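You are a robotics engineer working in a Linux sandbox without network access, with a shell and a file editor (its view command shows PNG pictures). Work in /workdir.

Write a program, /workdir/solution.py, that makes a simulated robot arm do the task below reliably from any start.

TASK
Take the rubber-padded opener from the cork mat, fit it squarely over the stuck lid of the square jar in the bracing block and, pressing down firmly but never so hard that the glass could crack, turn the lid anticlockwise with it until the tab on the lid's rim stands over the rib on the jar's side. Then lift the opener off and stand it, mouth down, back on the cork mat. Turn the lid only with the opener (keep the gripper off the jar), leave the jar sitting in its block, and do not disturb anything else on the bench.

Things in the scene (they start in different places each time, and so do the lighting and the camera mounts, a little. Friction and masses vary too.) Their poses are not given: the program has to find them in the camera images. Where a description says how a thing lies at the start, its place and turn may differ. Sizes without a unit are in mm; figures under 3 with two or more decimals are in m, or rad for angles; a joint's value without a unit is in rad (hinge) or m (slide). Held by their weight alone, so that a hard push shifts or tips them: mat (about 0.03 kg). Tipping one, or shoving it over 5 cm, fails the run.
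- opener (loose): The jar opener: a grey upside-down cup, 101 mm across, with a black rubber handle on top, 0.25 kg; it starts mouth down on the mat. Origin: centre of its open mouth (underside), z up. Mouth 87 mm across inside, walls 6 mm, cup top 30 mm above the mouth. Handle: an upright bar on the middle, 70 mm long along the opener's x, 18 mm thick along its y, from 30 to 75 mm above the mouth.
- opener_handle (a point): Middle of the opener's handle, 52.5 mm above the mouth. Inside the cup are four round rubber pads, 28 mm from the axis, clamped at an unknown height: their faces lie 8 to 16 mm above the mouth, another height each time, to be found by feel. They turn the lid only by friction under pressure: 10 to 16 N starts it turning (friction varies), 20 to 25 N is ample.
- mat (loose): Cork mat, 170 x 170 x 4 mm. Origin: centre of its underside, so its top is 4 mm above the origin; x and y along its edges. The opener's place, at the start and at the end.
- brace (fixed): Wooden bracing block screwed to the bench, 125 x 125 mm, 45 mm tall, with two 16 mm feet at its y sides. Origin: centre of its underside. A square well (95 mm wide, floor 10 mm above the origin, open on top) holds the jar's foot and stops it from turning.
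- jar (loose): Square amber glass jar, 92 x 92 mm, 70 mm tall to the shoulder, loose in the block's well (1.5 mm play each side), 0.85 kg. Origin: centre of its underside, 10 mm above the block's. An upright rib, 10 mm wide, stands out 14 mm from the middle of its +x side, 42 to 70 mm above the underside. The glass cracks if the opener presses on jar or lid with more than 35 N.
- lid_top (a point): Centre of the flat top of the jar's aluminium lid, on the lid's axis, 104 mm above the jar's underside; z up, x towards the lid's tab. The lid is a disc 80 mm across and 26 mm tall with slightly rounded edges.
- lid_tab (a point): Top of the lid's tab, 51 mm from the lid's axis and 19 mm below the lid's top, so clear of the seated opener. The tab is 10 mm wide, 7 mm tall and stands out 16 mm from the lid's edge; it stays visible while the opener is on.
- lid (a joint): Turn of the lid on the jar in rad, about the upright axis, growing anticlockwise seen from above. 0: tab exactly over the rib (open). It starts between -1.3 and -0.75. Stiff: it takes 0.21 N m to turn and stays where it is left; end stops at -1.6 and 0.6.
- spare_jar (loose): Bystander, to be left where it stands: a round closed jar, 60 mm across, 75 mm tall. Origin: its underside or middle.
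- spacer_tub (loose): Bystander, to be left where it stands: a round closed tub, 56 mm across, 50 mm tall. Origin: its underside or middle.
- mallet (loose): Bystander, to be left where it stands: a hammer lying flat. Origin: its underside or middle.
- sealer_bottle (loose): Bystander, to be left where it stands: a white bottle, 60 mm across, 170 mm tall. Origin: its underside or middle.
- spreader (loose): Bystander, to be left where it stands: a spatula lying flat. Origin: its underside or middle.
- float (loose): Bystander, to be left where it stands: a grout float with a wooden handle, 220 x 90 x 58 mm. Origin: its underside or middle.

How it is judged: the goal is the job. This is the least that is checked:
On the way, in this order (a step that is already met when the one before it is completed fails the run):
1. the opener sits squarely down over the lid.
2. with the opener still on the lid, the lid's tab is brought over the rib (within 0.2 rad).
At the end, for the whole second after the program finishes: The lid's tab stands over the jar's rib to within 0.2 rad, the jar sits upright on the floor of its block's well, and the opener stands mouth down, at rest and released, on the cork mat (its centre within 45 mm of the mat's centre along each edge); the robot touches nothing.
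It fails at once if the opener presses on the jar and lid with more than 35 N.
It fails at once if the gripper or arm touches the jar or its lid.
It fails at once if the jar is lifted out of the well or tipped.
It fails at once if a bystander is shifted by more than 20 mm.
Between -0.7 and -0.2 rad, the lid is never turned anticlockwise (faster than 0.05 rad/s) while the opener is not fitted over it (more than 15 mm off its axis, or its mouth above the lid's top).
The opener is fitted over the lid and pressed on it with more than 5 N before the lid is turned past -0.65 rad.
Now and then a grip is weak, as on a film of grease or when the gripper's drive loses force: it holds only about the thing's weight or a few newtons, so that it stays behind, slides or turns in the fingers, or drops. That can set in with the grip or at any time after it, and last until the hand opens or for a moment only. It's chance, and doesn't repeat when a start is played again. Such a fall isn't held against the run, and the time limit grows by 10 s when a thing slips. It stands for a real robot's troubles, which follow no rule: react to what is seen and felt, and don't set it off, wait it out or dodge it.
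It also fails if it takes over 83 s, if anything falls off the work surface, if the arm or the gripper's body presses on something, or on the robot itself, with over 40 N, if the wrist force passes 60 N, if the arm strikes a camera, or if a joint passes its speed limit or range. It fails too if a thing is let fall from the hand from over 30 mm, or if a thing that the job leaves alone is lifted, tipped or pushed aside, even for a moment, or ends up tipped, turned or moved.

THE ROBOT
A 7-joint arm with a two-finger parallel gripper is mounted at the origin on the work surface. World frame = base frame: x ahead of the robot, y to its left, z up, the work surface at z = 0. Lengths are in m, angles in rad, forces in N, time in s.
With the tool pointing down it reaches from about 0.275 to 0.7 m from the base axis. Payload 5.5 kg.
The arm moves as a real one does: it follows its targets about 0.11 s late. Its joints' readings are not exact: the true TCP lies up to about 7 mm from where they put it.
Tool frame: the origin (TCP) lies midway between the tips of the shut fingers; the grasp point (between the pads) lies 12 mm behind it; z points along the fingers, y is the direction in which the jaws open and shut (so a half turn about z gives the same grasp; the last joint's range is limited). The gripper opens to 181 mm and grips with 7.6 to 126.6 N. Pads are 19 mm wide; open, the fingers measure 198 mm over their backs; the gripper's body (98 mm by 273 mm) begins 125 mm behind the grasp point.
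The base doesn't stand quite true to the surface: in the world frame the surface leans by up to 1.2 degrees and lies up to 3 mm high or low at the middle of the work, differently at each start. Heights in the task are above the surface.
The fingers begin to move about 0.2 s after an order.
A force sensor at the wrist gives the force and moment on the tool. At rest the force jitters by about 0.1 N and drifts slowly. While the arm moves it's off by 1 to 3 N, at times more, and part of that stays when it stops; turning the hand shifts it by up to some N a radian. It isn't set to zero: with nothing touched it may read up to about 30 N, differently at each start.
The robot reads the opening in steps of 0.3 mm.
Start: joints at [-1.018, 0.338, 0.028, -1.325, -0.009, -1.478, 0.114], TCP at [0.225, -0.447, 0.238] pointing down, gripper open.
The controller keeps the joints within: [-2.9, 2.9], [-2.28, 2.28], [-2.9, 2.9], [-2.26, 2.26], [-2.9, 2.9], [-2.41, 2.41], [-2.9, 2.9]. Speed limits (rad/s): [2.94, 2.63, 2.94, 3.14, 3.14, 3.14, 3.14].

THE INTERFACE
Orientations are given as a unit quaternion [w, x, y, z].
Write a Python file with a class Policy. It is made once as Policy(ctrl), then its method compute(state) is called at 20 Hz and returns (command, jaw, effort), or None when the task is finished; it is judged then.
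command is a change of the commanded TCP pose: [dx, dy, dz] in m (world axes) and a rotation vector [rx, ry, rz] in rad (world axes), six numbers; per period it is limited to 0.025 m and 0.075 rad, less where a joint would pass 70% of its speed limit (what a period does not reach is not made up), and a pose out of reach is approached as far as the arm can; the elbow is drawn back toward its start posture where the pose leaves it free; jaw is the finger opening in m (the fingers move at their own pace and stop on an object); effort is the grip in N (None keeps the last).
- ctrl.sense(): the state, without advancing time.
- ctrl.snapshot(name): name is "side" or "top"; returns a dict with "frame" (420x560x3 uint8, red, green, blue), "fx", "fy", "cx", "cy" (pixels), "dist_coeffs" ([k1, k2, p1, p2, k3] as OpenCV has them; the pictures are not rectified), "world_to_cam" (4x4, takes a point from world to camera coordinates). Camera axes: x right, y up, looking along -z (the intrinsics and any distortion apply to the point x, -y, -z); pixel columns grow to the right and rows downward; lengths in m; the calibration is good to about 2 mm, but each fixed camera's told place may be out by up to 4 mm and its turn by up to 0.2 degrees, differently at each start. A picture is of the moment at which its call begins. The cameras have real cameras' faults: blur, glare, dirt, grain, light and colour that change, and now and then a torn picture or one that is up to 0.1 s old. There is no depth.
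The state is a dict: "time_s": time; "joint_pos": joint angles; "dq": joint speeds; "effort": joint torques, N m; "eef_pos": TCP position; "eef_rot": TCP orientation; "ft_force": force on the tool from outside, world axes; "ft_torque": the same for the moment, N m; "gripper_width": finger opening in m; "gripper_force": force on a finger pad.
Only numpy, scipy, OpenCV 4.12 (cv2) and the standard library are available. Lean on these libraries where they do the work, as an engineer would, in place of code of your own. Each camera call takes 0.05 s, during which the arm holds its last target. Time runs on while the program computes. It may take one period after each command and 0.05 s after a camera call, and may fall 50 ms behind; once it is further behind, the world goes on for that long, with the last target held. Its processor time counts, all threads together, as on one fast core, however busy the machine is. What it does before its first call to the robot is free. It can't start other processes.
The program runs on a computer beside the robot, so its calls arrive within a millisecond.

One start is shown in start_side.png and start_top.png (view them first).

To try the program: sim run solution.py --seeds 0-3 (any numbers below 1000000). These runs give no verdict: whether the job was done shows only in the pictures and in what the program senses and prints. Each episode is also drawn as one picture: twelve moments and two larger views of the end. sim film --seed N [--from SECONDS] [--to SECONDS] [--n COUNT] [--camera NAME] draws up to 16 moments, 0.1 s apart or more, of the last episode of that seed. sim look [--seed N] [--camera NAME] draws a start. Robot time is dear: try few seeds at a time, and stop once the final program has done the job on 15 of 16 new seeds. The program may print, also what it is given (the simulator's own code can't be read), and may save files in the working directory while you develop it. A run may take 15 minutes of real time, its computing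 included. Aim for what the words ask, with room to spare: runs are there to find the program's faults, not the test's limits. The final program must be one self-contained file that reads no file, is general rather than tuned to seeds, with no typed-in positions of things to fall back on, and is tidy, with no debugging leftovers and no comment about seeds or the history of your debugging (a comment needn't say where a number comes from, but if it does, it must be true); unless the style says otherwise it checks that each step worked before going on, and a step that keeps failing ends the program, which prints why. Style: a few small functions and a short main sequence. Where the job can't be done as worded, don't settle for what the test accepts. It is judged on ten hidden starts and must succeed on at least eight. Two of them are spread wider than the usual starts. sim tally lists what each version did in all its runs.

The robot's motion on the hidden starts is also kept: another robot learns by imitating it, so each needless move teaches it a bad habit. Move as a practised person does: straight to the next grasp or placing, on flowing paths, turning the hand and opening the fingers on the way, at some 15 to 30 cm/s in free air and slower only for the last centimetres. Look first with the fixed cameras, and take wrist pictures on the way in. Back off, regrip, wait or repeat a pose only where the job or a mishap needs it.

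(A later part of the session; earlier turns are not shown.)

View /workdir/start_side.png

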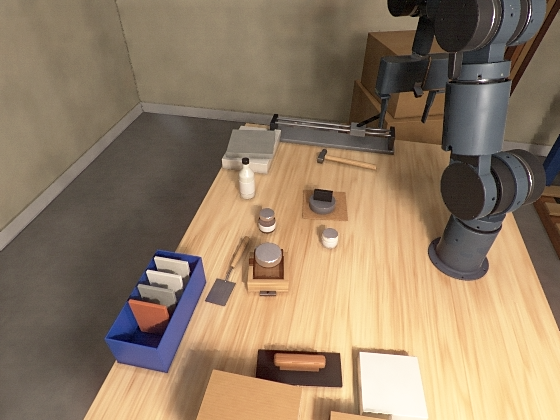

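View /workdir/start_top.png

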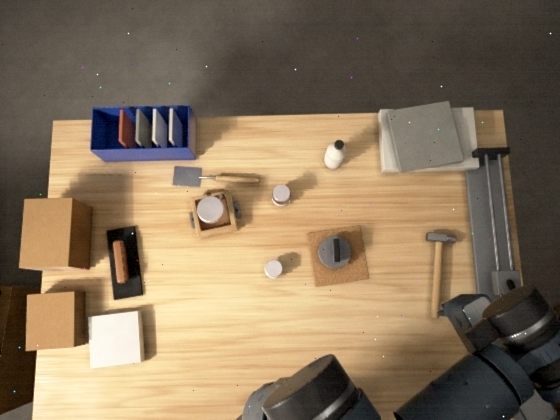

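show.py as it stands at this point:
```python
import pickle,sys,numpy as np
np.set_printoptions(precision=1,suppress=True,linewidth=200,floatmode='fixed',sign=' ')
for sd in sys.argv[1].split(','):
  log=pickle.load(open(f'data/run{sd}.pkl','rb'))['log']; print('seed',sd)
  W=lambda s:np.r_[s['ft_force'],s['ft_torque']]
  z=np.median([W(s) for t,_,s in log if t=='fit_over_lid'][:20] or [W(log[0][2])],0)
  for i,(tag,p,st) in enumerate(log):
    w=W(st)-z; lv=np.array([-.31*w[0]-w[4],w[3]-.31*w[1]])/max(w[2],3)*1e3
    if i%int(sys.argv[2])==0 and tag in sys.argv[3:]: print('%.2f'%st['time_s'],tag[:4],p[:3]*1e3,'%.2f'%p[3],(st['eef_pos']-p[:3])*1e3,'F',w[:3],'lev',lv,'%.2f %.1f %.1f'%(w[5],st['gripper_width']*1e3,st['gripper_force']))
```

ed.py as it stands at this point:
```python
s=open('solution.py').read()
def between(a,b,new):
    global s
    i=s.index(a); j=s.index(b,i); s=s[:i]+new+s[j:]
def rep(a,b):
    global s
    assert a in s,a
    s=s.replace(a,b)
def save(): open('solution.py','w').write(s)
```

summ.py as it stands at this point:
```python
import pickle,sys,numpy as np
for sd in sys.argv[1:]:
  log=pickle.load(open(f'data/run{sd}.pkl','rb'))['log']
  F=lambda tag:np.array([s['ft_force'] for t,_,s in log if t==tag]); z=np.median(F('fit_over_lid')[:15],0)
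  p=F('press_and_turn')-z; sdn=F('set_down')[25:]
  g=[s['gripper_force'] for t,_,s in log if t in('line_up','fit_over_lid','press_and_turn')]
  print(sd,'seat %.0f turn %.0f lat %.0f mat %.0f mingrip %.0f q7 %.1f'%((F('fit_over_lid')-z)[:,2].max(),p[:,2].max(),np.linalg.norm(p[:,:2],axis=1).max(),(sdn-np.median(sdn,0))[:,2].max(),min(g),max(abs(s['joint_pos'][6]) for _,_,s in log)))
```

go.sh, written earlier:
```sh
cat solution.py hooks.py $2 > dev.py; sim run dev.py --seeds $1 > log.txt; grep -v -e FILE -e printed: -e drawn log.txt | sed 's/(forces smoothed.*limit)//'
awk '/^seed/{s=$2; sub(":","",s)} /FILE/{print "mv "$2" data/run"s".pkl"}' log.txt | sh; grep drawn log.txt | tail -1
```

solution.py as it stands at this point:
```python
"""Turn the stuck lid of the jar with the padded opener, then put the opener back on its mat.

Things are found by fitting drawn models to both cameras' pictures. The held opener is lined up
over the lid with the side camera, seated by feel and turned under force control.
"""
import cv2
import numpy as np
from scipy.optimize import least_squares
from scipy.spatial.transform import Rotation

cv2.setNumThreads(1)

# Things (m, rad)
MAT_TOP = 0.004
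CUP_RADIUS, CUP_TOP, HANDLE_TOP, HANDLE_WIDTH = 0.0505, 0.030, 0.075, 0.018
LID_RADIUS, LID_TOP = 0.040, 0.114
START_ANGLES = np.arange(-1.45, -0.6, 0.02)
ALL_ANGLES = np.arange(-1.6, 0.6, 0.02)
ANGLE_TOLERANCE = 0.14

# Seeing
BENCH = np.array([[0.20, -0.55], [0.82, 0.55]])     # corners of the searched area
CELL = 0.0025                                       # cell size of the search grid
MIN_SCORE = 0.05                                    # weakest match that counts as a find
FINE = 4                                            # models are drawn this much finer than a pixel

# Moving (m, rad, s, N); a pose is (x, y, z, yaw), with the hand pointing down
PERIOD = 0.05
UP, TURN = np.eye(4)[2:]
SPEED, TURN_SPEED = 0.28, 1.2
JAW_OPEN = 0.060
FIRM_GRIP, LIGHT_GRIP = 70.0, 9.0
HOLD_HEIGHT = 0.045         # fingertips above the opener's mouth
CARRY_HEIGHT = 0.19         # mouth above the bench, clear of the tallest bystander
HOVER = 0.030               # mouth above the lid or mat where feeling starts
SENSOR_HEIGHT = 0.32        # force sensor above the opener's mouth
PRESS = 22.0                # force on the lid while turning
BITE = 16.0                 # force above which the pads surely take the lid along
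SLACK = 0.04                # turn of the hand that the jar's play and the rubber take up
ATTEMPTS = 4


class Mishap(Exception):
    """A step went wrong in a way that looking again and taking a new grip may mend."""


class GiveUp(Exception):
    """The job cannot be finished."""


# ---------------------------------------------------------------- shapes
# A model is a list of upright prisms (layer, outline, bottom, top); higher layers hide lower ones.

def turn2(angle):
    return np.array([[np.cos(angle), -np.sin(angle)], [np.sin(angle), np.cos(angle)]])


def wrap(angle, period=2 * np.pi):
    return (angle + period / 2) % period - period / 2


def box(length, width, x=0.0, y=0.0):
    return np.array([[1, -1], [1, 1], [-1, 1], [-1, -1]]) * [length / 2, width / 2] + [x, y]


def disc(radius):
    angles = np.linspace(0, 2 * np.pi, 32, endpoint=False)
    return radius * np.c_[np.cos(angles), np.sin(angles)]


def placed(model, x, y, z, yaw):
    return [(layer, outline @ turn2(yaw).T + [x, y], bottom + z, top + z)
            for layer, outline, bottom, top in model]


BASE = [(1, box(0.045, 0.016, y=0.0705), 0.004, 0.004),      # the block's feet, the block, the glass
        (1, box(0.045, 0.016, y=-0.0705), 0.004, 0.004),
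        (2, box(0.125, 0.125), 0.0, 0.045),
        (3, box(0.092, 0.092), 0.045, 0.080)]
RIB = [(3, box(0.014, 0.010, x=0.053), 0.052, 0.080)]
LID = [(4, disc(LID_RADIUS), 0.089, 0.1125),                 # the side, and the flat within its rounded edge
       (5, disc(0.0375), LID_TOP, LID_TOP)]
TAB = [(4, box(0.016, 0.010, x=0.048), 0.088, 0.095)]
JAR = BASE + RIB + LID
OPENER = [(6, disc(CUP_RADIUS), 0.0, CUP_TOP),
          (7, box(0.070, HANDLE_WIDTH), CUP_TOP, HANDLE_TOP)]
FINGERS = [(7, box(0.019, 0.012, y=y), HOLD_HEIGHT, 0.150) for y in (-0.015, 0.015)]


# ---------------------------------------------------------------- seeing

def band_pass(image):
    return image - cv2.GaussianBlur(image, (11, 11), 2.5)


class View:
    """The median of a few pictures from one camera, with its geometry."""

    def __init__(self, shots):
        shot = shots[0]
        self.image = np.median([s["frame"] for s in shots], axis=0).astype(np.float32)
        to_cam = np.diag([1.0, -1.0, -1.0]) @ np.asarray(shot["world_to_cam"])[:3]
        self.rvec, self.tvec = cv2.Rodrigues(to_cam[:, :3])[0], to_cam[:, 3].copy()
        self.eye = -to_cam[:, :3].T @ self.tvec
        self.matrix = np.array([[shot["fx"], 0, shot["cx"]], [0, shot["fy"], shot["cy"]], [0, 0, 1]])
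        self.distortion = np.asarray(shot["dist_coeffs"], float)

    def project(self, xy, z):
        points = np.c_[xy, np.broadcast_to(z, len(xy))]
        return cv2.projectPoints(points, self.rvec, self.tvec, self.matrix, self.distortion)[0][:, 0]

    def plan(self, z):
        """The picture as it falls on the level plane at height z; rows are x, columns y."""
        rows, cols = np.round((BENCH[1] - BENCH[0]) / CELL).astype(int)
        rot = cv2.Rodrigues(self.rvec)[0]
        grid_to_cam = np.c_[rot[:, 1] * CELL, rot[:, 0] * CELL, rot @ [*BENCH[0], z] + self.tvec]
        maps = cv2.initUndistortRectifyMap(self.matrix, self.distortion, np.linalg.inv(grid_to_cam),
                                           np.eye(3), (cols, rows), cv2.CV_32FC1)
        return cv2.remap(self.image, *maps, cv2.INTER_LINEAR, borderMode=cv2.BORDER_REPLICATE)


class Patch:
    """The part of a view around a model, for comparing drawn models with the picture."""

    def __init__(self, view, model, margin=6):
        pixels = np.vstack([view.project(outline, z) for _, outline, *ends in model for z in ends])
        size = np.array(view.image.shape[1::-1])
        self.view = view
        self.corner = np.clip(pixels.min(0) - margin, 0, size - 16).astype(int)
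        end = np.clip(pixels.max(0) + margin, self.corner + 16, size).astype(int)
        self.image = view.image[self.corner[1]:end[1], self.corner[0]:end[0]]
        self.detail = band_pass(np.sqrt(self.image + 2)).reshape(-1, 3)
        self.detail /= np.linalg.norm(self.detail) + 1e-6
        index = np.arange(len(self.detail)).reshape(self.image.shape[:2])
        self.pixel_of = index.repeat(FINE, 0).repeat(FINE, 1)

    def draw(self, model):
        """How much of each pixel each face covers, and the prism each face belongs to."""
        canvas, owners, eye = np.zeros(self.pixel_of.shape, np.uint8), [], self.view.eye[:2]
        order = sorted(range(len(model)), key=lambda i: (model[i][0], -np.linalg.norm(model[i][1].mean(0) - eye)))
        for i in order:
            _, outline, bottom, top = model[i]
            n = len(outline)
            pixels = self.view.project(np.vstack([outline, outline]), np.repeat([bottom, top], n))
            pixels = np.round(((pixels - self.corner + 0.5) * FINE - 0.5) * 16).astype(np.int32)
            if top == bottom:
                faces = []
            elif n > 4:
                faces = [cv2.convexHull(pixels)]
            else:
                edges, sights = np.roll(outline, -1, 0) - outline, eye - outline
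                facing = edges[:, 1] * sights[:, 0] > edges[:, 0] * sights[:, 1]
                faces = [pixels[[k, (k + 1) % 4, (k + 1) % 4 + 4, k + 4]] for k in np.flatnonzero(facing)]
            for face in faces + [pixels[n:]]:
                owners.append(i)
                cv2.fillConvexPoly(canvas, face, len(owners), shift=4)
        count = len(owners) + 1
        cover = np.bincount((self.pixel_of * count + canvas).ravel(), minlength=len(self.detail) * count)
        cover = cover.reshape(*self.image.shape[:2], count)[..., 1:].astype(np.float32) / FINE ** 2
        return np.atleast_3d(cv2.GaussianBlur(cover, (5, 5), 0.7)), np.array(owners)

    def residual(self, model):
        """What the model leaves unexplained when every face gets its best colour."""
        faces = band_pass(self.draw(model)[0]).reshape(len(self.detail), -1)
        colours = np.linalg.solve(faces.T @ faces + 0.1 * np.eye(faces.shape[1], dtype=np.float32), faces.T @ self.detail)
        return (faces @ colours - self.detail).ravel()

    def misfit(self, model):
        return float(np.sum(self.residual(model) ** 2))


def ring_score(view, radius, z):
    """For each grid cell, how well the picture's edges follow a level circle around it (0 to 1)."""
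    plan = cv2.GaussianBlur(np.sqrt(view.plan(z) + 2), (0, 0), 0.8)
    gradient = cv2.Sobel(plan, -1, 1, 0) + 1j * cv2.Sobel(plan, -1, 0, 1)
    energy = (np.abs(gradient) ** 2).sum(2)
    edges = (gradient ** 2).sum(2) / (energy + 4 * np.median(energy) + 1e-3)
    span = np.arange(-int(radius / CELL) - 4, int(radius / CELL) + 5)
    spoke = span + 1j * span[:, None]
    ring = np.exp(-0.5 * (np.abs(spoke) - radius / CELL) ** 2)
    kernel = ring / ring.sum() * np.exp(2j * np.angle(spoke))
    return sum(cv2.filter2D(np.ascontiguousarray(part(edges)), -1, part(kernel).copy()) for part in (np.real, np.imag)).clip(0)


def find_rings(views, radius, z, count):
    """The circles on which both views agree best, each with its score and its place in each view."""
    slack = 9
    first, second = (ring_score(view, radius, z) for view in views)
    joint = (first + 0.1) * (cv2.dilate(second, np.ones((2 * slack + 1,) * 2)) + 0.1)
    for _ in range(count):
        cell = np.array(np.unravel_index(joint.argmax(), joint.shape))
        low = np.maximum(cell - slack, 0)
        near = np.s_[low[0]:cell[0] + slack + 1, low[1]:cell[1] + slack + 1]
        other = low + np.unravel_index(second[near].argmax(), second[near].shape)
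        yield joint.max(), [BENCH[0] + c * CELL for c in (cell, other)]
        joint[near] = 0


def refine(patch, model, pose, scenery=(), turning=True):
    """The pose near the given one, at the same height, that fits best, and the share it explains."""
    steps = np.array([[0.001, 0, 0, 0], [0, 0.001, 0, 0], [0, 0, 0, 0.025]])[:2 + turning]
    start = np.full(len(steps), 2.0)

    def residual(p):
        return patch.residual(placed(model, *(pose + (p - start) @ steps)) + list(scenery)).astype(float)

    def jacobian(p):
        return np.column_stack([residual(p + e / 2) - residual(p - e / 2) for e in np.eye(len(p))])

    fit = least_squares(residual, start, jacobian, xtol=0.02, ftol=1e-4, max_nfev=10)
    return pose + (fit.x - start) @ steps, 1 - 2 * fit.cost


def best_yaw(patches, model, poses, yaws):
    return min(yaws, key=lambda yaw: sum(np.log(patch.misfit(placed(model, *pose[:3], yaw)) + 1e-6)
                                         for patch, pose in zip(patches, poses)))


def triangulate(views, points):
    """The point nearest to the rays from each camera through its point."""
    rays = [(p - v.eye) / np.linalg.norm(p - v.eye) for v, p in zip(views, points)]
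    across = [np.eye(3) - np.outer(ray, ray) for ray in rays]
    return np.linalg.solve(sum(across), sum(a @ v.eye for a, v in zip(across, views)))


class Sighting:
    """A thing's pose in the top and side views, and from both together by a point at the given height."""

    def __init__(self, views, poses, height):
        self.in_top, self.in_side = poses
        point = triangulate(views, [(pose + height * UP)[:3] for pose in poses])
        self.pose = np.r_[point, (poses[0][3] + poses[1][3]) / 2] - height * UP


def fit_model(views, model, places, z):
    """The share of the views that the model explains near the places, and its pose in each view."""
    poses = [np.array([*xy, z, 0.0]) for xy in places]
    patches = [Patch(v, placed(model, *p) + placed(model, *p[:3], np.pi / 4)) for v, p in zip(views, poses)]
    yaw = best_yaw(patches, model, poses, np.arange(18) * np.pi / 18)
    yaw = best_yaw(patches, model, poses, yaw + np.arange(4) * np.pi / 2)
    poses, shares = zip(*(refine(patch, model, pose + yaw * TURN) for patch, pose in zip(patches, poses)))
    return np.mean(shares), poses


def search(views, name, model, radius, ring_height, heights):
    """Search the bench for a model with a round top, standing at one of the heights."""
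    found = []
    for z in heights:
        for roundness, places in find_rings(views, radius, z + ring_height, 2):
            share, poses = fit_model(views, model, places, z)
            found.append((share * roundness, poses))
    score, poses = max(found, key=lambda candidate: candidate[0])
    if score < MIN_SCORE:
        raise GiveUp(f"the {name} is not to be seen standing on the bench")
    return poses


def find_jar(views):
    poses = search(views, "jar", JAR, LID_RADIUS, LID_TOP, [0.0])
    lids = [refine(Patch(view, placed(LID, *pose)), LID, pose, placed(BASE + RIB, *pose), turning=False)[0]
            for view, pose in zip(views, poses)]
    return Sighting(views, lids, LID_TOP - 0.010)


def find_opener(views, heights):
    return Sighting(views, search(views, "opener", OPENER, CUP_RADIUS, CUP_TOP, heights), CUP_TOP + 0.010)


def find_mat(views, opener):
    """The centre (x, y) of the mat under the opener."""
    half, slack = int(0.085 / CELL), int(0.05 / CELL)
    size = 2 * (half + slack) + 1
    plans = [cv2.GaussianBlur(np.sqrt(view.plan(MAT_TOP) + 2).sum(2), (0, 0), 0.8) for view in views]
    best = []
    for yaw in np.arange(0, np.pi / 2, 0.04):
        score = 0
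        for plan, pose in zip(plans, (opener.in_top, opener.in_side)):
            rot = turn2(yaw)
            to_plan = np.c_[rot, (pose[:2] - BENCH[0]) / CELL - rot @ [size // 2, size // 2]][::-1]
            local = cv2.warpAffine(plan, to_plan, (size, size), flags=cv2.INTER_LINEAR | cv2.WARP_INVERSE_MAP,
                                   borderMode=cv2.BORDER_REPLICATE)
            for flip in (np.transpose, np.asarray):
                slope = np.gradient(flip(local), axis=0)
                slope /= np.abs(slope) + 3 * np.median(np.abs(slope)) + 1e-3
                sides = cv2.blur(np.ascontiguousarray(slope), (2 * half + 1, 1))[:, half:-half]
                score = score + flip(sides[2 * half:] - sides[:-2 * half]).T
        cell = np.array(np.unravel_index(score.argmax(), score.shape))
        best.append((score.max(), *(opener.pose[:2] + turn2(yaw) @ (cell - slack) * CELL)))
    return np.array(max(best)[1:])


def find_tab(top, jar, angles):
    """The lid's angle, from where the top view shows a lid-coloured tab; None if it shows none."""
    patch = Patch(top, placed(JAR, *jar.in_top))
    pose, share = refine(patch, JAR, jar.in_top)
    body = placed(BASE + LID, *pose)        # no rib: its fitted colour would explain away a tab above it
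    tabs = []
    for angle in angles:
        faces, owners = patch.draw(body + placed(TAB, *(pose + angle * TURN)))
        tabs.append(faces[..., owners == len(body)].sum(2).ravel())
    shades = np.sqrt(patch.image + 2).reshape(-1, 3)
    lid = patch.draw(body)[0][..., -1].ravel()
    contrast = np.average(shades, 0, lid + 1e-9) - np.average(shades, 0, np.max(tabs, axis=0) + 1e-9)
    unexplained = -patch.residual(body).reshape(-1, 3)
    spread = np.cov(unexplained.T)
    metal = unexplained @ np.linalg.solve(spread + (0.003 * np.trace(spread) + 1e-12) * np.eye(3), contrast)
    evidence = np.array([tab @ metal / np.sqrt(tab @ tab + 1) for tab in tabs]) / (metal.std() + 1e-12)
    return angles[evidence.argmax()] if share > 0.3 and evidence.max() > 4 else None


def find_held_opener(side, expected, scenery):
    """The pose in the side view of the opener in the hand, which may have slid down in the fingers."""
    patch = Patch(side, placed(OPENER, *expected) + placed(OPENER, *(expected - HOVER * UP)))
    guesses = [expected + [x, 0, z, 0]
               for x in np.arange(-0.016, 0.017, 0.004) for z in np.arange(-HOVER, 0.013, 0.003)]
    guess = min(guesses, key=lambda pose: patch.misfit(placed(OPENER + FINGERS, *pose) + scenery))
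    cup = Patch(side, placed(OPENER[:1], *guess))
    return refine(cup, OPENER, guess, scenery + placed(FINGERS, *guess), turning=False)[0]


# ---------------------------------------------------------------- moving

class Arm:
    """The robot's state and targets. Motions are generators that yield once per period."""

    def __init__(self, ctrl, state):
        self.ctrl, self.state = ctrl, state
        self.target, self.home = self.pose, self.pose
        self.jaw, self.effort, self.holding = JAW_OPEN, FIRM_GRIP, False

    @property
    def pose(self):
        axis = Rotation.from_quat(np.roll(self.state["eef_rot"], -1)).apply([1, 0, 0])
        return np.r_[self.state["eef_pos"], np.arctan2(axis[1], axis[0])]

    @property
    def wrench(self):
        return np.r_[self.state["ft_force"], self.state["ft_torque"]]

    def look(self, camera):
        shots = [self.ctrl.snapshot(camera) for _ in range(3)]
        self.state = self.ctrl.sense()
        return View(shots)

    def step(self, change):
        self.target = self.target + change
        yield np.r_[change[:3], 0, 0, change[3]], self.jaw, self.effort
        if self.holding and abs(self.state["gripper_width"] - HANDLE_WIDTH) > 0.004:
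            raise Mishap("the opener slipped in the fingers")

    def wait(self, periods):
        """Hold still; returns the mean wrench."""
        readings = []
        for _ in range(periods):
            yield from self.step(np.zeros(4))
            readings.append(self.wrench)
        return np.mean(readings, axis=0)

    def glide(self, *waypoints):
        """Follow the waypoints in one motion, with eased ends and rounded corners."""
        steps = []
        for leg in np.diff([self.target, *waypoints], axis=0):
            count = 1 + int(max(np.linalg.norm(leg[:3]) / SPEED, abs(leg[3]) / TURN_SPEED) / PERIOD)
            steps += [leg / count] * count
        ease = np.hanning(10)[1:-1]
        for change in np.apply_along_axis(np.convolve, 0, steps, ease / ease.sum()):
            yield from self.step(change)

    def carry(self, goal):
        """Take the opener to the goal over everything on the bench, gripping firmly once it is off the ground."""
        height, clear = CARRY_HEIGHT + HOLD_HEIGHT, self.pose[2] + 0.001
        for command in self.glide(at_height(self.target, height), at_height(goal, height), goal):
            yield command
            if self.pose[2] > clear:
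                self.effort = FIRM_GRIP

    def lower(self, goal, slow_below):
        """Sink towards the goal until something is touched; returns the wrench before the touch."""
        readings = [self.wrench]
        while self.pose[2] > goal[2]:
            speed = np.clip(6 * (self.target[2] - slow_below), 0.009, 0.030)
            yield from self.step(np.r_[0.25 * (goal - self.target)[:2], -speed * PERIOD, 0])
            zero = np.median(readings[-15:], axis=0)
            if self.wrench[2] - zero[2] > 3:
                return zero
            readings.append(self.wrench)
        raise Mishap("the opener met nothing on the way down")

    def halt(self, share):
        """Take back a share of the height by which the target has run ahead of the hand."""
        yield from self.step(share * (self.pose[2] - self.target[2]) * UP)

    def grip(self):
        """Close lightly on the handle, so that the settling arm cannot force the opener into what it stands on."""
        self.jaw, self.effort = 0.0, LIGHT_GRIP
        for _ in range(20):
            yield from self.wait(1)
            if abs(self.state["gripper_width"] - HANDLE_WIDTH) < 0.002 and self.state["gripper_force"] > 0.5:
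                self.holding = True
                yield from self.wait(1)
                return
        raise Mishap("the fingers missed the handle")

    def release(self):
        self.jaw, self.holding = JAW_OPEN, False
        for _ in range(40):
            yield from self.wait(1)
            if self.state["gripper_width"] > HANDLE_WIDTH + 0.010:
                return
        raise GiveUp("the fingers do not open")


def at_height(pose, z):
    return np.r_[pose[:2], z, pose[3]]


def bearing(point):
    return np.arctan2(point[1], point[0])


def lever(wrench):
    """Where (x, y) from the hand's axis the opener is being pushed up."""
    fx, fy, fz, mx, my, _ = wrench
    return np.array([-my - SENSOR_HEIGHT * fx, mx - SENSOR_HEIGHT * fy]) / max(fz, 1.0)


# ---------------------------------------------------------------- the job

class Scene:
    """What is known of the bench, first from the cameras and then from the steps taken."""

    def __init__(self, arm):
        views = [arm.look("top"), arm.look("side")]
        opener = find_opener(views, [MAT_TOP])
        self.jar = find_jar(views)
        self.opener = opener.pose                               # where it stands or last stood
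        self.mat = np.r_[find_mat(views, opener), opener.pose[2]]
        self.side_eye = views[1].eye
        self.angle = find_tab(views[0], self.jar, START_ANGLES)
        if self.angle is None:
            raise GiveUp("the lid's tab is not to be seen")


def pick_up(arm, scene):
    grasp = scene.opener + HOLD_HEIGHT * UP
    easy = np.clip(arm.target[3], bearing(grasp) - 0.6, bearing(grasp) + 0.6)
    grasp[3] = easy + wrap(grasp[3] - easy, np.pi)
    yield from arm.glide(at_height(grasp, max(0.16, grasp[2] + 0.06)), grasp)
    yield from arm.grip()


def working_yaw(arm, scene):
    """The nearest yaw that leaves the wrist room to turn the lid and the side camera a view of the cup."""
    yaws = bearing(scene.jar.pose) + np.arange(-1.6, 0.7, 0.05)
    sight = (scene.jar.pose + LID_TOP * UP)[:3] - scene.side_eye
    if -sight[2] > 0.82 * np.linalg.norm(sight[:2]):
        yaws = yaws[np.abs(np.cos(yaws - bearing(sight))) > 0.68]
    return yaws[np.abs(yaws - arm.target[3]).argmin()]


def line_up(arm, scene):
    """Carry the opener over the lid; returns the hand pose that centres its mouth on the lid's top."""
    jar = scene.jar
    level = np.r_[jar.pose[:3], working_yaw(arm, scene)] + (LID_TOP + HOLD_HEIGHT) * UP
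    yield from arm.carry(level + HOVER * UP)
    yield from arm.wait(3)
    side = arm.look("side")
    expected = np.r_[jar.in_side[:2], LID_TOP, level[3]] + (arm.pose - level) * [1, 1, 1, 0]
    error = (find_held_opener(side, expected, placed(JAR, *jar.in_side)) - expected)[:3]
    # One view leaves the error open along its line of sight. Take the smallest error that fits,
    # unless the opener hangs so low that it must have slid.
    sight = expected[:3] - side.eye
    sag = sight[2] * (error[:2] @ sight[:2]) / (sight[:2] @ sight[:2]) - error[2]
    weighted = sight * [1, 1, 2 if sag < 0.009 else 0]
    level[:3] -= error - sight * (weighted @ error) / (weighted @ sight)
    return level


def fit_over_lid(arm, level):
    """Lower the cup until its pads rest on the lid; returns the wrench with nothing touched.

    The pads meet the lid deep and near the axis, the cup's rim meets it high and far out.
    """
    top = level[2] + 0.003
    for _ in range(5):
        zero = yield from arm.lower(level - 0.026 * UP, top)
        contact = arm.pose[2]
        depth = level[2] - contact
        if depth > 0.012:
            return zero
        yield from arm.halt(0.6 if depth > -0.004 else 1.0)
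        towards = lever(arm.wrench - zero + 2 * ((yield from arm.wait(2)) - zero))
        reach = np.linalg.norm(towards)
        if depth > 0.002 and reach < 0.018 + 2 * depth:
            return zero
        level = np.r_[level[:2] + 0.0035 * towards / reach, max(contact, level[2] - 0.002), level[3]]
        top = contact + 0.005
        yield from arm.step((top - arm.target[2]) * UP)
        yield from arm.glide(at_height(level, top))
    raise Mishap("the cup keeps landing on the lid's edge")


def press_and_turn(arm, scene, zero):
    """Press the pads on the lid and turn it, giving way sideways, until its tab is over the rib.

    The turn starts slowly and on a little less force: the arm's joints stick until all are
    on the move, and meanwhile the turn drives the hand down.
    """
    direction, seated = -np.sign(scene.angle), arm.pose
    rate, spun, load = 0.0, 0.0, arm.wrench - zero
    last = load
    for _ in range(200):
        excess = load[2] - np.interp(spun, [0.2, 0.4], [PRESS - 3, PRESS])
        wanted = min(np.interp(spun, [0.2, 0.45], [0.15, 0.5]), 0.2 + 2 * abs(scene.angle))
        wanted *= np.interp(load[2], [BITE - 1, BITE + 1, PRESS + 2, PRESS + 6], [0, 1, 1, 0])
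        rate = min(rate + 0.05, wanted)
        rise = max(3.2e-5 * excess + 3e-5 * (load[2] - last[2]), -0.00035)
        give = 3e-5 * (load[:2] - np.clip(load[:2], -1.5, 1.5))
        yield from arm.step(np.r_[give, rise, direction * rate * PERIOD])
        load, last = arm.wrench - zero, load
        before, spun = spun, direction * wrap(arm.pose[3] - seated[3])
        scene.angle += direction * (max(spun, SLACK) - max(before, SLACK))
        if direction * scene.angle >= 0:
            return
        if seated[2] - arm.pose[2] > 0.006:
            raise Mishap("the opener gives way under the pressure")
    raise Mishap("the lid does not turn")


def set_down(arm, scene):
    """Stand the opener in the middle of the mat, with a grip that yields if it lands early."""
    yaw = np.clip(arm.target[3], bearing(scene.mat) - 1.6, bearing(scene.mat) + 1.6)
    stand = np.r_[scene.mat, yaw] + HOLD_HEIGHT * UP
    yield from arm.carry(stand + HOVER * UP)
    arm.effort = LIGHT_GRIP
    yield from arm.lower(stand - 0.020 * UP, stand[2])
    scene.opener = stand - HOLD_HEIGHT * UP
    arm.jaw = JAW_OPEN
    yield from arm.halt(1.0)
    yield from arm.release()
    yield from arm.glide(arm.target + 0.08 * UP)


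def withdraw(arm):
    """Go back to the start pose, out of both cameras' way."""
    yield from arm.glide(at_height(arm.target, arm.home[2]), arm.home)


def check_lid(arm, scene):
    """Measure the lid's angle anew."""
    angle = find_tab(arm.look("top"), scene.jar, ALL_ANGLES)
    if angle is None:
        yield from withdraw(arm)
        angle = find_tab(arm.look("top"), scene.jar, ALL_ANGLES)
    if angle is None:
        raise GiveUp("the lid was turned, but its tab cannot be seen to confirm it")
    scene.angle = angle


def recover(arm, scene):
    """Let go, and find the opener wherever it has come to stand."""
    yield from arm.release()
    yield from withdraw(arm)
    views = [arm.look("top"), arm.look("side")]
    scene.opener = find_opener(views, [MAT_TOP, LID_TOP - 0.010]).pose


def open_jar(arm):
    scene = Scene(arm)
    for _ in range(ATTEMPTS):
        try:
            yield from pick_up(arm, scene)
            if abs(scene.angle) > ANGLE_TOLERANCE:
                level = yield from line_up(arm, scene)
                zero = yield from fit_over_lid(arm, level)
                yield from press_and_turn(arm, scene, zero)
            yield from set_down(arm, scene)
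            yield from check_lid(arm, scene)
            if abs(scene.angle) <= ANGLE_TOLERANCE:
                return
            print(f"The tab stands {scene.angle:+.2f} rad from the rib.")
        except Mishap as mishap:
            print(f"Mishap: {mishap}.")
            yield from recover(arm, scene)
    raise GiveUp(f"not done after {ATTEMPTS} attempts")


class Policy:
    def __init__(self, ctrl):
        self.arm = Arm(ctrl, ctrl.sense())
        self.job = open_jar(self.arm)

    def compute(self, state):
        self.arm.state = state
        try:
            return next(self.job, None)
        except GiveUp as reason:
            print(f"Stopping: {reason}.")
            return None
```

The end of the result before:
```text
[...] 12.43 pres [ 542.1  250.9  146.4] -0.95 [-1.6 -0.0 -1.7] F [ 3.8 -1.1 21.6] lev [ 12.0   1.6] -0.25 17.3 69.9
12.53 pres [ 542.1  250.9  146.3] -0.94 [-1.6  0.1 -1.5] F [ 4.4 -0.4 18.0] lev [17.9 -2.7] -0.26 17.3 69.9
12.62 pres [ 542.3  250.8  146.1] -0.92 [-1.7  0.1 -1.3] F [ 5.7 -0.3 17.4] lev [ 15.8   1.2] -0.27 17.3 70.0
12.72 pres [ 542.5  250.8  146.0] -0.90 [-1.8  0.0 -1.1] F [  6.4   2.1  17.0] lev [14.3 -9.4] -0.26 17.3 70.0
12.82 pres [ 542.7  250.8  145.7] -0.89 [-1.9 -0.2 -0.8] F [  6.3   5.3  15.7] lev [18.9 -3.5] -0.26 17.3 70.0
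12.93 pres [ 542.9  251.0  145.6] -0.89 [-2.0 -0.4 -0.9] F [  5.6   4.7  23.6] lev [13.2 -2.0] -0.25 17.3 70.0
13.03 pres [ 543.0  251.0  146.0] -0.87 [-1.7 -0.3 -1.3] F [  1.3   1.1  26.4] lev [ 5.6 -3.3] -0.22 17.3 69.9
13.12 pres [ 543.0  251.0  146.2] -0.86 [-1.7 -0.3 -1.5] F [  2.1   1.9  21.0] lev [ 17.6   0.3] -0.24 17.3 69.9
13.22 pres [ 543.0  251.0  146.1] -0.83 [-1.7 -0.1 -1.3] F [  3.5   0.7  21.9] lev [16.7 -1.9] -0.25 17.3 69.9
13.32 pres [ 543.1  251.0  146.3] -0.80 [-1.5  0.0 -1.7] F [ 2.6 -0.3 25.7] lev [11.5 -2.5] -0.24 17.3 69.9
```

```bash
cd /workdir; python3 show.py 5 1 press_and_turn | head -24; cp data/run5.pkl data/weak5.pkl; python3 - <<'E'
from ed import *
between("def press_and_turn","def set_down",'''def start_turning(arm, zero, direction):
    """Ease the pads just off the lid and get the hand turning.

    The arm's joints stick as a turn starts and the hand dips by some millimetres,
    which under pressure would crack the glass.
    """
    yield from arm.step(0.004 * UP)
    for _ in range(8):
        if (arm.wrench - zero)[2] < 5:
            break
        yield from arm.step(0.0006 * UP)
    for rate in (0.2, 0.4, 0.6, 0.6, 0.6, 0.5, 0.4):
        yield from arm.step(direction * rate * PERIOD * TURN)


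def press_and_turn(arm, scene, zero):
    """Press the turning pads on the lid, giving way sideways, until its tab is over the rib."""
    direction, seated = -np.sign(scene.angle), arm.pose[2]
    yield from start_turning(arm, zero, direction)
    load = last = arm.wrench - zero
    rate, idle_twist = 0.35, load[5]
    while direction * scene.angle < -0.02:
        if load[2] < 2:
            idle_twist += 0.5 * (load[5] - idle_twist)
        dragging = load[2] > BITE or (load[2] > 5 and abs(load[5] - idle_twist) > 0.8 * LID_TORQUE)
        rate = min(rate + 0.01, 0.5 if dragging else 0.35)
        rise = max(2.2e-5 * (load[2] - PRESS) + 2.5e-5 * (load[2] - last[2]), -0.00035)
        give = 2.5e-5 * (load[:2] - np.clip(load[:2], -1.5, 1.5))
        before = arm.pose[3]
        yield from arm.step(np.r_[give, rise, direction * rate * PERIOD])
        load, last = arm.wrench - zero, load
        scene.angle += dragging * wrap(arm.pose[3] - before)
        if seated - arm.pose[2] > 0.005 or abs(arm.state["joint_pos"][6]) > 2.8:
            raise Mishap("the opener gives way under the pressure")


''')
between("SLACK =","ATTEMPTS","LID_TORQUE = 0.21\n")
rep("""    for _ in range(8):
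        if (arm.wrench - zero)[2] < 5:
            break
        yield from arm.step(0.0006 * UP)
""","""    for _ in range(8):
        yield from arm.step(0.0006 * UP)
        if (arm.wrench - zero)[2] < 5:
            break
""")
save()
E
sh go.sh 0-5; python3 summ.py 0 1 2 3 4 5; python3 show.py 0,1,3 1 press_and_turn | awk '/seed/{n=0} {n++} n<50&&(n%2||n<8)'
```

```text
seed 5
10.32 pres [ 490.3  282.5  147.7] -0.64 [ 0.4 -0.5  1.6] F [-0.8 -1.4 10.8] lev [ 4.0  6.6] -0.01 17.3 70.0
10.37 pres [ 490.3  282.5  147.5] -0.64 [ 0.5 -0.5  1.5] F [-0.8 -1.6 11.3] lev [ 2.3  6.0] -0.00 17.3 70.0
10.42 pres [ 490.3  282.5  147.3] -0.64 [ 0.5 -0.6  1.5] F [-0.7 -1.4 11.3] lev [-0.6  1.8] 0.00 17.3 70.0
10.47 pres [ 490.3  282.5  147.0] -0.64 [ 0.5 -0.6  1.6] F [-0.8 -1.3 11.3] lev [ 2.7 -0.9] -0.01 17.3 70.0
10.52 pres [ 490.3  282.5  146.8] -0.64 [ 0.5 -0.6  1.6] F [-1.1 -1.4 11.4] lev [10.5 -1.7] -0.00 17.3 70.0
10.57 pres [ 490.3  282.5  146.5] -0.64 [ 0.5 -0.6  1.6] F [-1.0 -1.4 11.7] lev [ 6.2 -1.0] -0.01 17.3 70.0
10.62 pres [ 490.3  282.5  146.3] -0.64 [ 0.5 -0.6  1.6] F [-0.9 -1.4 11.2] lev [ 2.9 -1.8] 0.01 17.3 70.0
10.67 pres [ 490.3  282.5  146.0] -0.64 [ 0.5 -0.6  1.6] F [-1.0 -1.4 11.2] lev [ 7.6 -0.6] -0.01 17.3 70.0
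10.72 pres [ 490.3  282.5  145.8] -0.64 [ 0.5 -0.6  1.6] F [-0.8 -1.6 11.4] lev [ 1.8  3.0] -0.01 17.3 70.0
10.77 pres [ 490.3  282.5  145.5] -0.64 [ 0.5 -0.6  1.6] F [-0.8 -1.5 11.5] lev [ 1.9  0.8] -0.00 17.3 70.0
10.82 pres [ 490.3  282.5  145.3] -0.64 [ 0.5 -0.6  1.6] F [-1.0 -1.4 11.5] lev [ 8.3  1.3] -0.00 17.3 70.0
10.87 pres [ 490.3  282.5  145.0] -0.64 [ 0.5 -0.6  1.6] F [-1.0 -1.5 11.6] lev [ 7.0  3.4] -0.00 17.3 70.0
10.92 pres [ 490.3  282.5  144.8] -0.64 [ 0.5 -0.6  1.6] F [-1.1 -1.5 11.7] lev [ 8.1  2.1] 0.00 17.3 70.0
10.97 pres [ 490.3  282.5  144.6] -0.64 [ 0.5 -0.6  1.6] F [-0.9 -1.5 11.5] lev [ 2.9  2.5] -0.00 17.3 70.0
11.02 pres [ 490.3  282.5  144.3] -0.64 [ 0.5 -0.6  1.6] F [-1.2 -1.6 11.6] lev [ 11.8   4.7] -0.00 17.3 70.0
11.07 pres [ 490.3  282.5  144.1] -0.64 [ 0.5 -0.6  1.6] F [-0.9 -1.5 11.5] lev [ 4.9  0.9] -0.00 17.3 70.0
11.12 pres [ 490.3  282.5  143.8] -0.64 [ 0.5 -0.6  1.6] F [-0.8 -1.6 11.8] lev [ 0.0  5.7] -0.00 17.3 70.0
11.17 pres [ 490.3  282.5  143.6] -0.64 [ 0.5 -0.6  1.6] F [-0.9 -1.4 11.5] lev [ 4.3 -0.1] -0.01 17.3 70.0
11.22 pres [ 490.3  282.5  143.3] -0.64 [ 0.5 -0.6  1.6] F [-0.9 -1.6 11.3] lev [ 3.0  5.6] -0.01 17.3 70.0
11.27 pres [ 490.3  282.5  143.1] -0.64 [ 0.5 -0.6  1.6] F [-0.9 -1.5 11.3] lev [ 4.7  0.9] -0.00 17.3 70.0
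11.32 pres [ 490.3  282.5  142.8] -0.64 [ 0.5 -0.6  1.6] F [-0.8 -1.5 11.3] lev [ 1.3  1.3] -0.01 17.3 70.0
11.37 pres [ 490.3  282.5  142.6] -0.64 [ 0.5 -0.6  1.6] F [-0.9 -1.6 11.4] lev [ 4.5  4.3] -0.00 17.3 70.0
11.42 pres [ 490.3  282.5  142.3] -0.64 [ 0.5 -0.6  1.6] F [-0.8 -1.3 11.4] lev [ 1.2 -2.5] -0.01 17.3 70.0
seed 0: ran (33.02 s, 1.47 s of it while the program computed)
  peaks : {'wrist_N': 20.71, 'joint_speed': 0.23}
    find_opener [0.5854 0.2293 0.0071 5.7364]
    find_jar [ 0.5265 -0.2679 -0.0013  5.8103]
    find_tab -0.9699999999999995
    held err [-4.4751  3.0237  3.      0.    ]
    RIM lever [ 6.5848 13.8649] [ 0.0872 -0.392  14.4498  0.0749 -0.1231  0.0012]
    depth 11.5
    Mishap: the opener gives way under the pressure.
    find_opener [ 0.5298 -0.2713  0.1025  0.0204]
    held err [-0.884  0.843  3.     0.   ]
    RIM lever [-1.0185 -4.2529] [-1.5874  4.5131 38.5932  1.2801  0.5473  0.0138]
    depth 9.6
    find_tab -0.0399999999999987
    [('pick_up', 0.3), ('line_up', 5.0), ('fit_over_lid', 8.3), ('recover', 13.2), ('pick_up', 15.8), ('line_up', 18.5), ('fit_over_lid', 19.8), ('press_and_turn', 22.8), ('set_down', 26.3)]
seed 1: ran (22.13 s, 1.03 s of it while the program computed)
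  peaks : {'wrist_N': 19.86, 'joint_speed': 0.23}
    find_opener [ 0.5414 -0.2854  0.0083  0.4693]
    find_jar [0.6122 0.241  0.008  0.4319]
    find_tab -1.0699999999999996
    held err [1.7606 0.0666 0.     0.    ]
    RIM lever [ 31.436  -33.1406] [-1.1905  3.6643 18.9798  0.5436 -0.2157  0.074 ]
    depth 15.9
    find_tab 0.060000000000001386
    [('pick_up', 0.3), ('line_up', 3.6), ('fit_over_lid', 6.9), ('press_and_turn', 11.8), ('set_down', 15.2)]
seed 2: ran (22.45 s, 0.95 s of it while the program computed)
  peaks : {'wrist_N': 22.04, 'joint_speed': 0.31}
    find_opener [0.5905 0.3503 0.003  2.4298]
    find_jar [ 0.6279 -0.2136 -0.0075  5.8704]
    find_tab -0.9099999999999995
    held err [-0.2898  2.4957  0.      0.    ]
    depth 13.7
    find_tab -0.11999999999999877
    [('pick_up', 0.3), ('line_up', 5.3), ('fit_over_lid', 8.9), ('press_and_turn', 12.2), ('set_down', 15.3)]
seed 3: ran (20.69 s, 1.04 s of it while the program computed)
  peaks : {'wrist_N': 21.31, 'joint_speed': 0.44}
    find_opener [ 0.5711 -0.2944  0.001   0.8014]
    find_jar [ 0.5441  0.2538 -0.002   0.0783]
    find_tab -0.9299999999999995
    held err [ 4.8062 -1.7179 -6.      0.    ]
    depth 12.4
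    find_tab 0.12000000000000144
    [('pick_up', 0.3), ('line_up', 3.7), ('fit_over_lid', 7.2), ('press_and_turn', 10.3), ('set_down', 13.7)]
seed 4: ran (20.22 s, 0.92 s of it while the program computed)
  peaks : {'wrist_N': 21.08, 'joint_speed': 0.22}
    find_opener [0.5268 0.1244 0.0011 2.1349]
    find_jar [ 0.5617 -0.2982 -0.0009  5.882 ]
    find_tab -0.7699999999999994
    held err [-5.7404  4.0769  3.      0.    ]
    RIM lever [-4.726   1.6936] [ 0.6839  5.5038 39.3413  1.8279 -0.0329  0.0177]
    depth 9.5
    find_tab -0.019999999999998685
    [('pick_up', 0.3), ('line_up', 4.5), ('fit_over_lid', 7.6), ('press_and_turn', 10.6), ('set_down', 13.7)]
seed 5: ran (21.28 s, 1.03 s of it while the program computed)
  peaks : {'wrist_N': 20.21, 'joint_speed': 0.23}
    find_opener [ 0.5334 -0.2497 -0.0034  2.6103]
    find_jar [0.4941 0.2782 0.0052 6.0731]
    find_tab -0.9899999999999995
    held err [1.1192 0.4015 6.     0.    ]
    depth 15.2
    find_tab 0.02000000000000135
    [('pick_up', 0.3), ('line_up', 3.6), ('fit_over_lid', 7.0), ('press_and_turn', 10.5), ('set_down', 14.2)]
6 run
seed 5 drawn, picture: /workdir/pics/film_71_5.png
0 seat 14 turn 23 lat 5 mat 20 mingrip 9 q7 1.8
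1 seat 8 turn 23 lat 5 mat 8 mingrip 9 q7 1.9
2 seat 8 turn 24 lat 9 mat 11 mingrip 9 q7 1.5
3 seat 4 turn 23 lat 7 mat 6 mingrip 9 q7 2.0
4 seat 13 turn 23 lat 8 mat 14 mingrip 9 q7 1.4
5 seat 9 turn 23 lat 4 mat 6 mingrip 9 q7 1.3
seed 0
11.51 pres [ 530.7 -267.1  149.7] -0.57 [ 0.2 -0.5 -3.8] F [ 0.3  0.6  4.3] lev [ 10.8   3.1] 0.00 17.7 35.4
11.56 pres [ 530.7 -267.1  150.3] -0.57 [ 0.0 -0.5 -4.4] F [ 2.0  0.6  4.0] lev [-23.9  34.7] 0.01 17.7 35.4
11.61 pres [ 530.7 -267.1  150.3] -0.56 [-1.3 -0.2 -4.4] F [ 1.9  0.1  3.8] lev [ 34.6  44.1] -0.05 17.7 35.4
11.66 pres [ 530.7 -267.1  150.3] -0.54 [-2.6  0.1 -4.4] F [ 1.7  0.3  3.5] lev [ 34.8  30.7] -0.08 17.7 35.4
11.71 pres [ 530.7 -267.1  150.3] -0.51 [-3.0  0.1 -4.2] F [ 0.6  0.4  1.8] lev [ 21.7  20.4] -0.04 17.7 35.4
11.76 pres [ 530.7 -267.1  150.3] -0.48 [-2.7  0.0 -4.3] F [ 0.7  0.5  2.0] lev [ 14.0  42.0] -0.05 17.7 35.4
11.86 pres [ 530.7 -267.1  150.3] -0.43 [-1.2 -0.2 -3.9] F [-0.4 -0.2  0.0] lev [ 49.9  22.8] -0.01 17.7 35.4
11.96 pres [ 530.7 -267.1  149.9] -0.39 [ 0.4 -0.7 -2.4] F [ 0.3  0.2 -0.3] lev [-51.2   1.7] -0.01 17.7 35.4
12.06 pres [ 530.7 -267.1  149.2] -0.35 [ 1.4 -1.2 -0.9] F [ 0.3  0.4  0.1] lev [-33.0 -31.1] -0.02 17.7 35.4
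12.16 pres [ 530.7 -267.1  148.5] -0.32 [ 0.6 -1.2 -0.6] F [-0.0  0.2 -0.3] lev [ 11.2 -27.9] -0.02 17.7 35.4
12.26 pres [ 530.7 -267.1  147.8] -0.28 [-0.4 -0.9 -0.8] F [-0.2  0.6 -0.1] lev [ 32.8 -74.6] -0.03 17.7 35.4
12.36 pres [ 530.7 -267.1  147.1] -0.25 [-0.9 -0.8 -0.8] F [-0.2 -0.2  3.5] lev [ 16.6 -28.5] -0.09 17.7 35.4
12.46 pres [ 530.7 -267.1  146.4] -0.21 [-0.6 -1.0 -0.5] F [-0.4  0.0  5.3] lev [44.4 -7.8] -0.11 17.7 35.4
12.56 pres [ 530.7 -267.1  145.7] -0.18 [-0.5 -0.9 -0.4] F [ 0.2  0.5  5.2] lev [ 21.0 -17.1] -0.13 17.7 35.4
12.66 pres [ 530.7 -267.1  145.0] -0.14 [-0.4 -0.9 -0.4] F [ 0.4  0.0  5.4] lev [ 13.8  17.8] -0.13 17.7 35.4
12.76 pres [ 530.7 -267.1  144.3] -0.11 [-0.5 -0.8 -0.4] F [-0.1  0.6  5.4] lev [ 35.7  11.2] -0.17 17.7 35.4
12.86 pres [ 530.7 -267.1  143.6] -0.07 [-0.5 -0.7 -0.5] F [-0.3  0.6  4.9] lev [ 45.7  22.5] -0.19 17.7 35.4
12.96 pres [ 530.7 -267.1  142.9] -0.04 [-0.5 -0.6 -0.5] F [ 0.1  0.8  5.6] lev [ 20.2  25.9] -0.20 17.7 35.4
13.06 pres [ 530.7 -267.1  142.2] -0.00 [-0.5 -0.5 -0.5] F [-0.1  1.3  5.3] lev [ 28.4  13.4] -0.20 17.7 35.4
13.16 pres [ 530.7 -267.1  141.5] 0.03 [-0.5 -0.5 -0.5] F [-0.1  1.3  5.4] lev [ 26.1  20.6] -0.20 17.7 35.4
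22.81 pres [ 527.2 -266.2  150.5] 0.03 [ 0.1 -0.3 -3.5] F [-0.4  0.8 11.9] lev [17.9 -3.5] -0.07 17.3 69.3
22.91 pres [ 527.2 -266.2  151.7] 0.03 [-0.3 -0.2 -4.7] F [ 4.8 -1.4 11.3] lev [ 19.1 -12.9] -0.08 17.3 69.3
23.01 pres [ 527.2 -266.2  152.9] 0.03 [-2.0  0.3 -5.5] F [-0.4 -0.1  0.3] lev [108.9 -32.4] -0.07 17.3 69.3
23.11 pres [ 527.2 -266.2  152.9] 0.06 [-2.6  0.4 -4.1] F [-0.7 -0.2  0.2] lev [98.5 -5.6] -0.08 17.3 69.3
23.21 pres [ 527.2 -266.2  152.9] 0.12 [-2.1  0.3 -3.4] F [-1.2  0.1 -0.0] lev [131.9 -37.7] -0.08 17.3 69.3
23.31 pres [ 527.2 -266.2  152.9] 0.17 [-0.5  1.9 -3.3] F [-2.4 -1.6 -0.7] lev [100.4 -71.8] -0.11 17.3 69.3
23.41 pres [ 527.2 -266.2  152.5] 0.21 [ 1.3  1.9 -2.0] F [-1.7 -1.0  0.0] lev [ 70.7   5.5] -0.10 17.3 69.3
seed 1
11.83 pres [ 612.9  238.3  153.4] 0.98 [ 0.3 -0.4 -2.6] F [-1.1  0.4 11.1] lev [-8.6  7.9] 0.00 17.3 70.0
11.88 pres [ 612.9  238.3  154.0] 0.98 [ 0.2 -0.4 -3.2] F [-0.7  0.3 10.7] lev [-8.8  2.9] 0.00 17.3 69.9
11.93 pres [ 612.9  238.3  154.6] 0.98 [ 0.1 -0.4 -3.8] F [  2.0   0.6  10.5] lev [-13.7   9.5] -0.00 17.3 69.9
11.98 pres [ 612.9  238.3  155.2] 0.98 [-0.4 -0.6 -4.3] F [ 4.5  1.3  7.4] lev [-22.3  18.7] -0.01 17.3 69.9
12.03 pres [ 612.9  238.3  155.8] 0.98 [-0.9 -0.9 -4.6] F [ 1.7  0.6  1.0] lev [-68.4  15.1] -0.02 17.3 69.9
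12.08 pres [ 612.9  238.3  155.8] 0.99 [-1.8 -1.4 -3.9] F [-0.2 -0.3 -0.6] lev [-3.6 13.6] 0.00 17.3 69.9
12.18 pres [ 612.9  238.3  155.8] 1.04 [-1.3 -1.4 -2.4] F [ 0.3  0.2  0.4] lev [-13.3 -20.3] -0.01 17.3 69.9
12.28 pres [ 612.9  238.3  155.8] 1.10 [-1.6 -0.1 -2.4] F [ 0.2 -0.5 -0.1] lev [-12.9  25.2] -0.01 17.3 69.9
12.38 pres [ 612.9  238.3  155.8] 1.14 [-1.4  2.1 -2.7] F [ 0.6 -1.4 -0.5] lev [  0.0 -20.3] -0.01 17.3 69.9
12.48 pres [ 612.9  238.3  155.1] 1.18 [-0.7  2.8 -2.1] F [-0.6 -1.0  0.2] lev [ 46.7 -52.1] 0.00 17.3 69.9
12.58 pres [ 612.9  238.3  154.4] 1.21 [-0.4  2.7 -1.7] F [ 0.4  0.3 -0.2] lev [-19.1 -58.4] 0.02 17.3 69.9
12.68 pres [ 612.9  238.3  153.7] 1.25 [-1.3  2.3 -1.8] F [-0.2  0.1  0.2] lev [ 29.8 -16.0] 0.03 17.3 69.9
12.78 pres [ 612.9  238.3  153.0] 1.28 [-2.1  1.8 -1.7] F [ 0.1 -0.2  1.7] lev [ 90.5  23.8] -0.00 17.3 69.9
12.88 pres [ 612.9  238.3  152.4] 1.32 [-1.6  2.0 -1.4] F [ 1.1  0.7  7.6] lev [-14.7   3.7] -0.11 17.3 69.9
12.98 pres [ 612.9  238.3  152.0] 1.35 [-1.4  2.1 -1.1] F [  0.2   0.5  12.8] lev [-8.6 12.8] -0.18 17.3 70.0
13.08 pres [ 612.9  238.3  151.7] 1.39 [-1.4  2.0 -0.9] F [-1.3  1.2 16.1] lev [ 2.0 -5.8] -0.18 17.3 70.0
13.18 pres [ 612.9  238.3  151.6] 1.43 [-1.4  2.0 -0.8] F [-1.9  0.9 18.8] lev [-0.8 -1.9] -0.18 17.3 70.0
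13.28 pres [ 612.9  238.3  151.5] 1.47 [-1.5  1.9 -0.8] F [-2.1  0.9 20.0] lev [-7.1 -5.1] -0.17 17.3 70.0
13.38 pres [ 612.8  238.3  151.4] 1.51 [-1.5  1.9 -0.8] F [-2.9  0.5 20.8] lev [-0.8 -2.7] -0.18 17.3 70.0
13.48 pres [ 612.7  238.3  151.4] 1.55 [-1.5  1.8 -0.8] F [-3.4 -0.3 21.6] lev [ 3.3  6.7] -0.16 17.3 70.0
13.58 pres [ 612.6  238.3  151.4] 1.60 [-1.4  1.7 -0.7] F [-3.8 -0.5 21.7] lev [ 7.7  5.7] -0.16 17.3 70.0
13.68 pres [ 612.5  238.3  151.4] 1.65 [-1.4  1.6 -0.7] F [-2.9 -0.7 21.7] lev [-6.0  6.1] -0.15 17.3 70.0
13.78 pres [ 612.5  238.3  151.4] 1.70 [-1.4  1.6 -0.7] F [-3.3 -0.9 22.0] lev [ 0.3  5.5] -0.14 17.3 70.0
13.88 pres [ 612.4  238.3  151.4] 1.75 [-1.4  1.5 -0.7] F [-3.0 -1.4 22.1] lev [-3.6  7.9] -0.14 17.3 70.0
13.98 pres [ 612.3  238.3  151.4] 1.80 [-1.4  1.4 -0.7] F [-3.3 -1.1 22.5] lev [ 0.2 -0.6] -0.13 17.3 70.0
14.08 pres [ 612.2  238.3  151.4] 1.85 [-1.4  1.3 -0.7] F [-2.8 -1.6 22.2] lev [-4.7  2.8] -0.13 17.3 70.0
14.18 pres [ 612.1  238.3  151.4] 1.90 [-1.4  1.2 -0.7] F [-2.0 -2.1 22.5] lev [-12.5   7.1] -0.12 17.3 70.0
seed 3
10.40 pres [ 540.2  251.0  148.1] -1.16 [ 0.1 -0.3 -2.9] F [ 0.3  2.0  7.7] lev [15.3 -8.9] -0.01 17.3 69.8
10.45 pres [ 540.2  251.0  148.7] -1.16 [ 0.0 -0.3 -3.5] F [ 1.5  2.3  7.0] lev [19.8 -6.2] -0.02 17.3 69.8
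10.50 pres [ 540.2  251.0  149.3] -1.16 [-0.2 -0.3 -4.1] F [ 3.5  2.9  6.8] lev [ 17.7 -22.4] -0.01 17.3 69.8
10.55 pres [ 540.2  251.0  149.9] -1.16 [-1.1 -0.8 -4.5] F [ 6.1  3.3  2.3] lev [98.1 -7.1] -0.06 17.3 69.9
10.60 pres [ 540.2  251.0  149.9] -1.15 [-1.3 -0.8 -3.8] F [ 3.8  3.2 -0.3] lev [ 11.3 -10.0] -0.07 17.3 69.8
10.65 pres [ 540.2  251.0  149.9] -1.13 [-1.5 -0.8 -3.3] F [ 3.5  2.1 -1.0] lev [53.9 -3.7] -0.06 17.3 69.8
10.75 pres [ 540.2  251.0  149.9] -1.07 [-1.5 -0.9 -2.9] F [ 5.5  2.8 -0.3] lev [ 10.7 -14.7] -0.10 17.3 69.9
10.85 pres [ 540.2  251.0  149.9] -1.02 [-1.6 -0.1 -3.1] F [ 5.0  1.5 -0.1] lev [ -8.2 -35.4] -0.07 17.3 69.8
10.95 pres [ 540.2  251.0  149.6] -0.98 [-1.4  1.0 -3.0] F [ 3.1 -0.3 -0.3] lev [ 22.3 -49.2] -0.05 17.3 69.8
11.05 pres [ 540.2  251.0  148.9] -0.95 [-1.1  1.7 -2.1] F [ 0.9  0.1  0.1] lev [ 12.1 -23.5] -0.01 17.3 69.7
11.15 pres [ 540.2  251.0  148.2] -0.91 [-0.8  1.8 -1.2] F [ 0.7 -0.1  0.1] lev [-23.3   6.8] -0.02 17.3 69.7
11.25 pres [ 540.3  251.0  147.5] -0.88 [-1.2  0.9 -1.1] F [ 4.9  0.2  0.9] lev [ 98.1 -40.2] -0.07 17.3 69.8
11.35 pres [ 540.4  251.0  146.8] -0.84 [-1.3  0.7 -0.9] F [ 6.0  1.0  1.4] lev [ 60.3 -37.2] -0.11 17.3 69.9
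11.45 pres [ 540.6  251.0  146.1] -0.81 [-1.2  0.7 -0.7] F [ 5.2  0.9  5.7] lev [ 66.1 -18.1] -0.22 17.3 69.9
11.55 pres [ 540.8  251.0  145.6] -0.77 [-1.1  0.6 -0.5] F [  3.7   0.6  13.7] lev [25.2 -1.0] -0.24 17.3 70.0
11.65 pres [ 540.8  251.0  145.4] -0.74 [-0.9  0.6 -0.4] F [  3.3   0.1  16.7] lev [ 15.4   3.4] -0.24 17.3 69.9
11.75 pres [ 540.9  251.0  145.2] -0.70 [-0.8  0.6 -0.3] F [  3.1   0.3  18.1] lev [ 16.2   0.2] -0.24 17.3 69.9
11.85 pres [ 540.9  251.0  145.1] -0.66 [-0.6  0.6 -0.2] F [  3.2   0.4  19.7] lev [14.7 -1.7] -0.25 17.3 69.9
11.95 pres [ 541.0  251.0  145.1] -0.62 [-0.5  0.7 -0.2] F [  3.9   0.8  20.5] lev [ 9.3 -5.8] -0.24 17.3 69.9
12.05 pres [ 541.0  251.0  145.0] -0.58 [-0.4  0.7 -0.1] F [  3.7   0.3  20.8] lev [ 17.7   2.8] -0.26 17.3 69.9
12.15 pres [ 541.1  251.0  144.9] -0.53 [-0.3  0.7 -0.1] F [  4.2   0.6  21.8] lev [ 16.0   1.0] -0.26 17.3 69.9
12.25 pres [ 541.2  251.0  144.9] -0.49 [-0.2  0.8 -0.1] F [  4.7   0.8  21.8] lev [ 16.1   0.5] -0.26 17.3 69.9
12.35 pres [ 541.3  251.0  144.9] -0.44 [-0.1  0.8 -0.0] F [  5.3   1.3  21.4] lev [14.1 -2.7] -0.27 17.3 69.9
12.45 pres [ 541.5  251.0  144.9] -0.39 [-0.1  0.9 -0.0] F [  5.7   1.3  21.3] lev [ 12.6   1.6] -0.27 17.3 69.9
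12.55 pres [ 541.7  251.0  144.8] -0.34 [-0.1  1.0  0.0] F [  5.7   1.5  21.7] lev [ 16.7   2.0] -0.28 17.3 69.9
12.65 pres [ 541.8  251.0  144.8] -0.29 [ 0.0  1.1  0.0] F [  5.9   1.6  22.0] lev [ 14.4   3.9] -0.28 17.3 69.9
12.75 pres [ 542.0  251.0  144.8] -0.24 [ 0.1  1.2  0.1] F [  5.9   1.8  22.1] lev [ 13.4   5.4] -0.28 17.3 69.9
Traceback (most recent call last):
  File "/workdir/show.py", line 9, in <module>
    if i%int(sys.argv[2])==0 and tag in sys.argv[3:]: print('%.2f'%st['time_s'],tag[:4],p[:3]*1e3,'%.2f'%p[3],(st['eef_pos']-p[:3])*1e3,'F',w[:3],'lev',lv,'%.2f %.1f %.1f'%(w[5],st['gripper_width']*1e3,st['gripper_force']))
                                                      ~~~~~^^^^^^^^^^^^^^^^^^^^^^^^^^^^^^^^^^^^^^^^^^^^^^^^^^^^^^^^^^^^^^^^^^^^^^^^^^^^^^^^^^^^^^^^^^^^^^^^^^^^^^^^^^^^^^^^^^^^^^^^^^^^^^^^^^^^^^^^^^^^^^^^^^^^^^^^^^^^^^^^^^^^
BrokenPipeError: [Errno 32] Broken pipe
```

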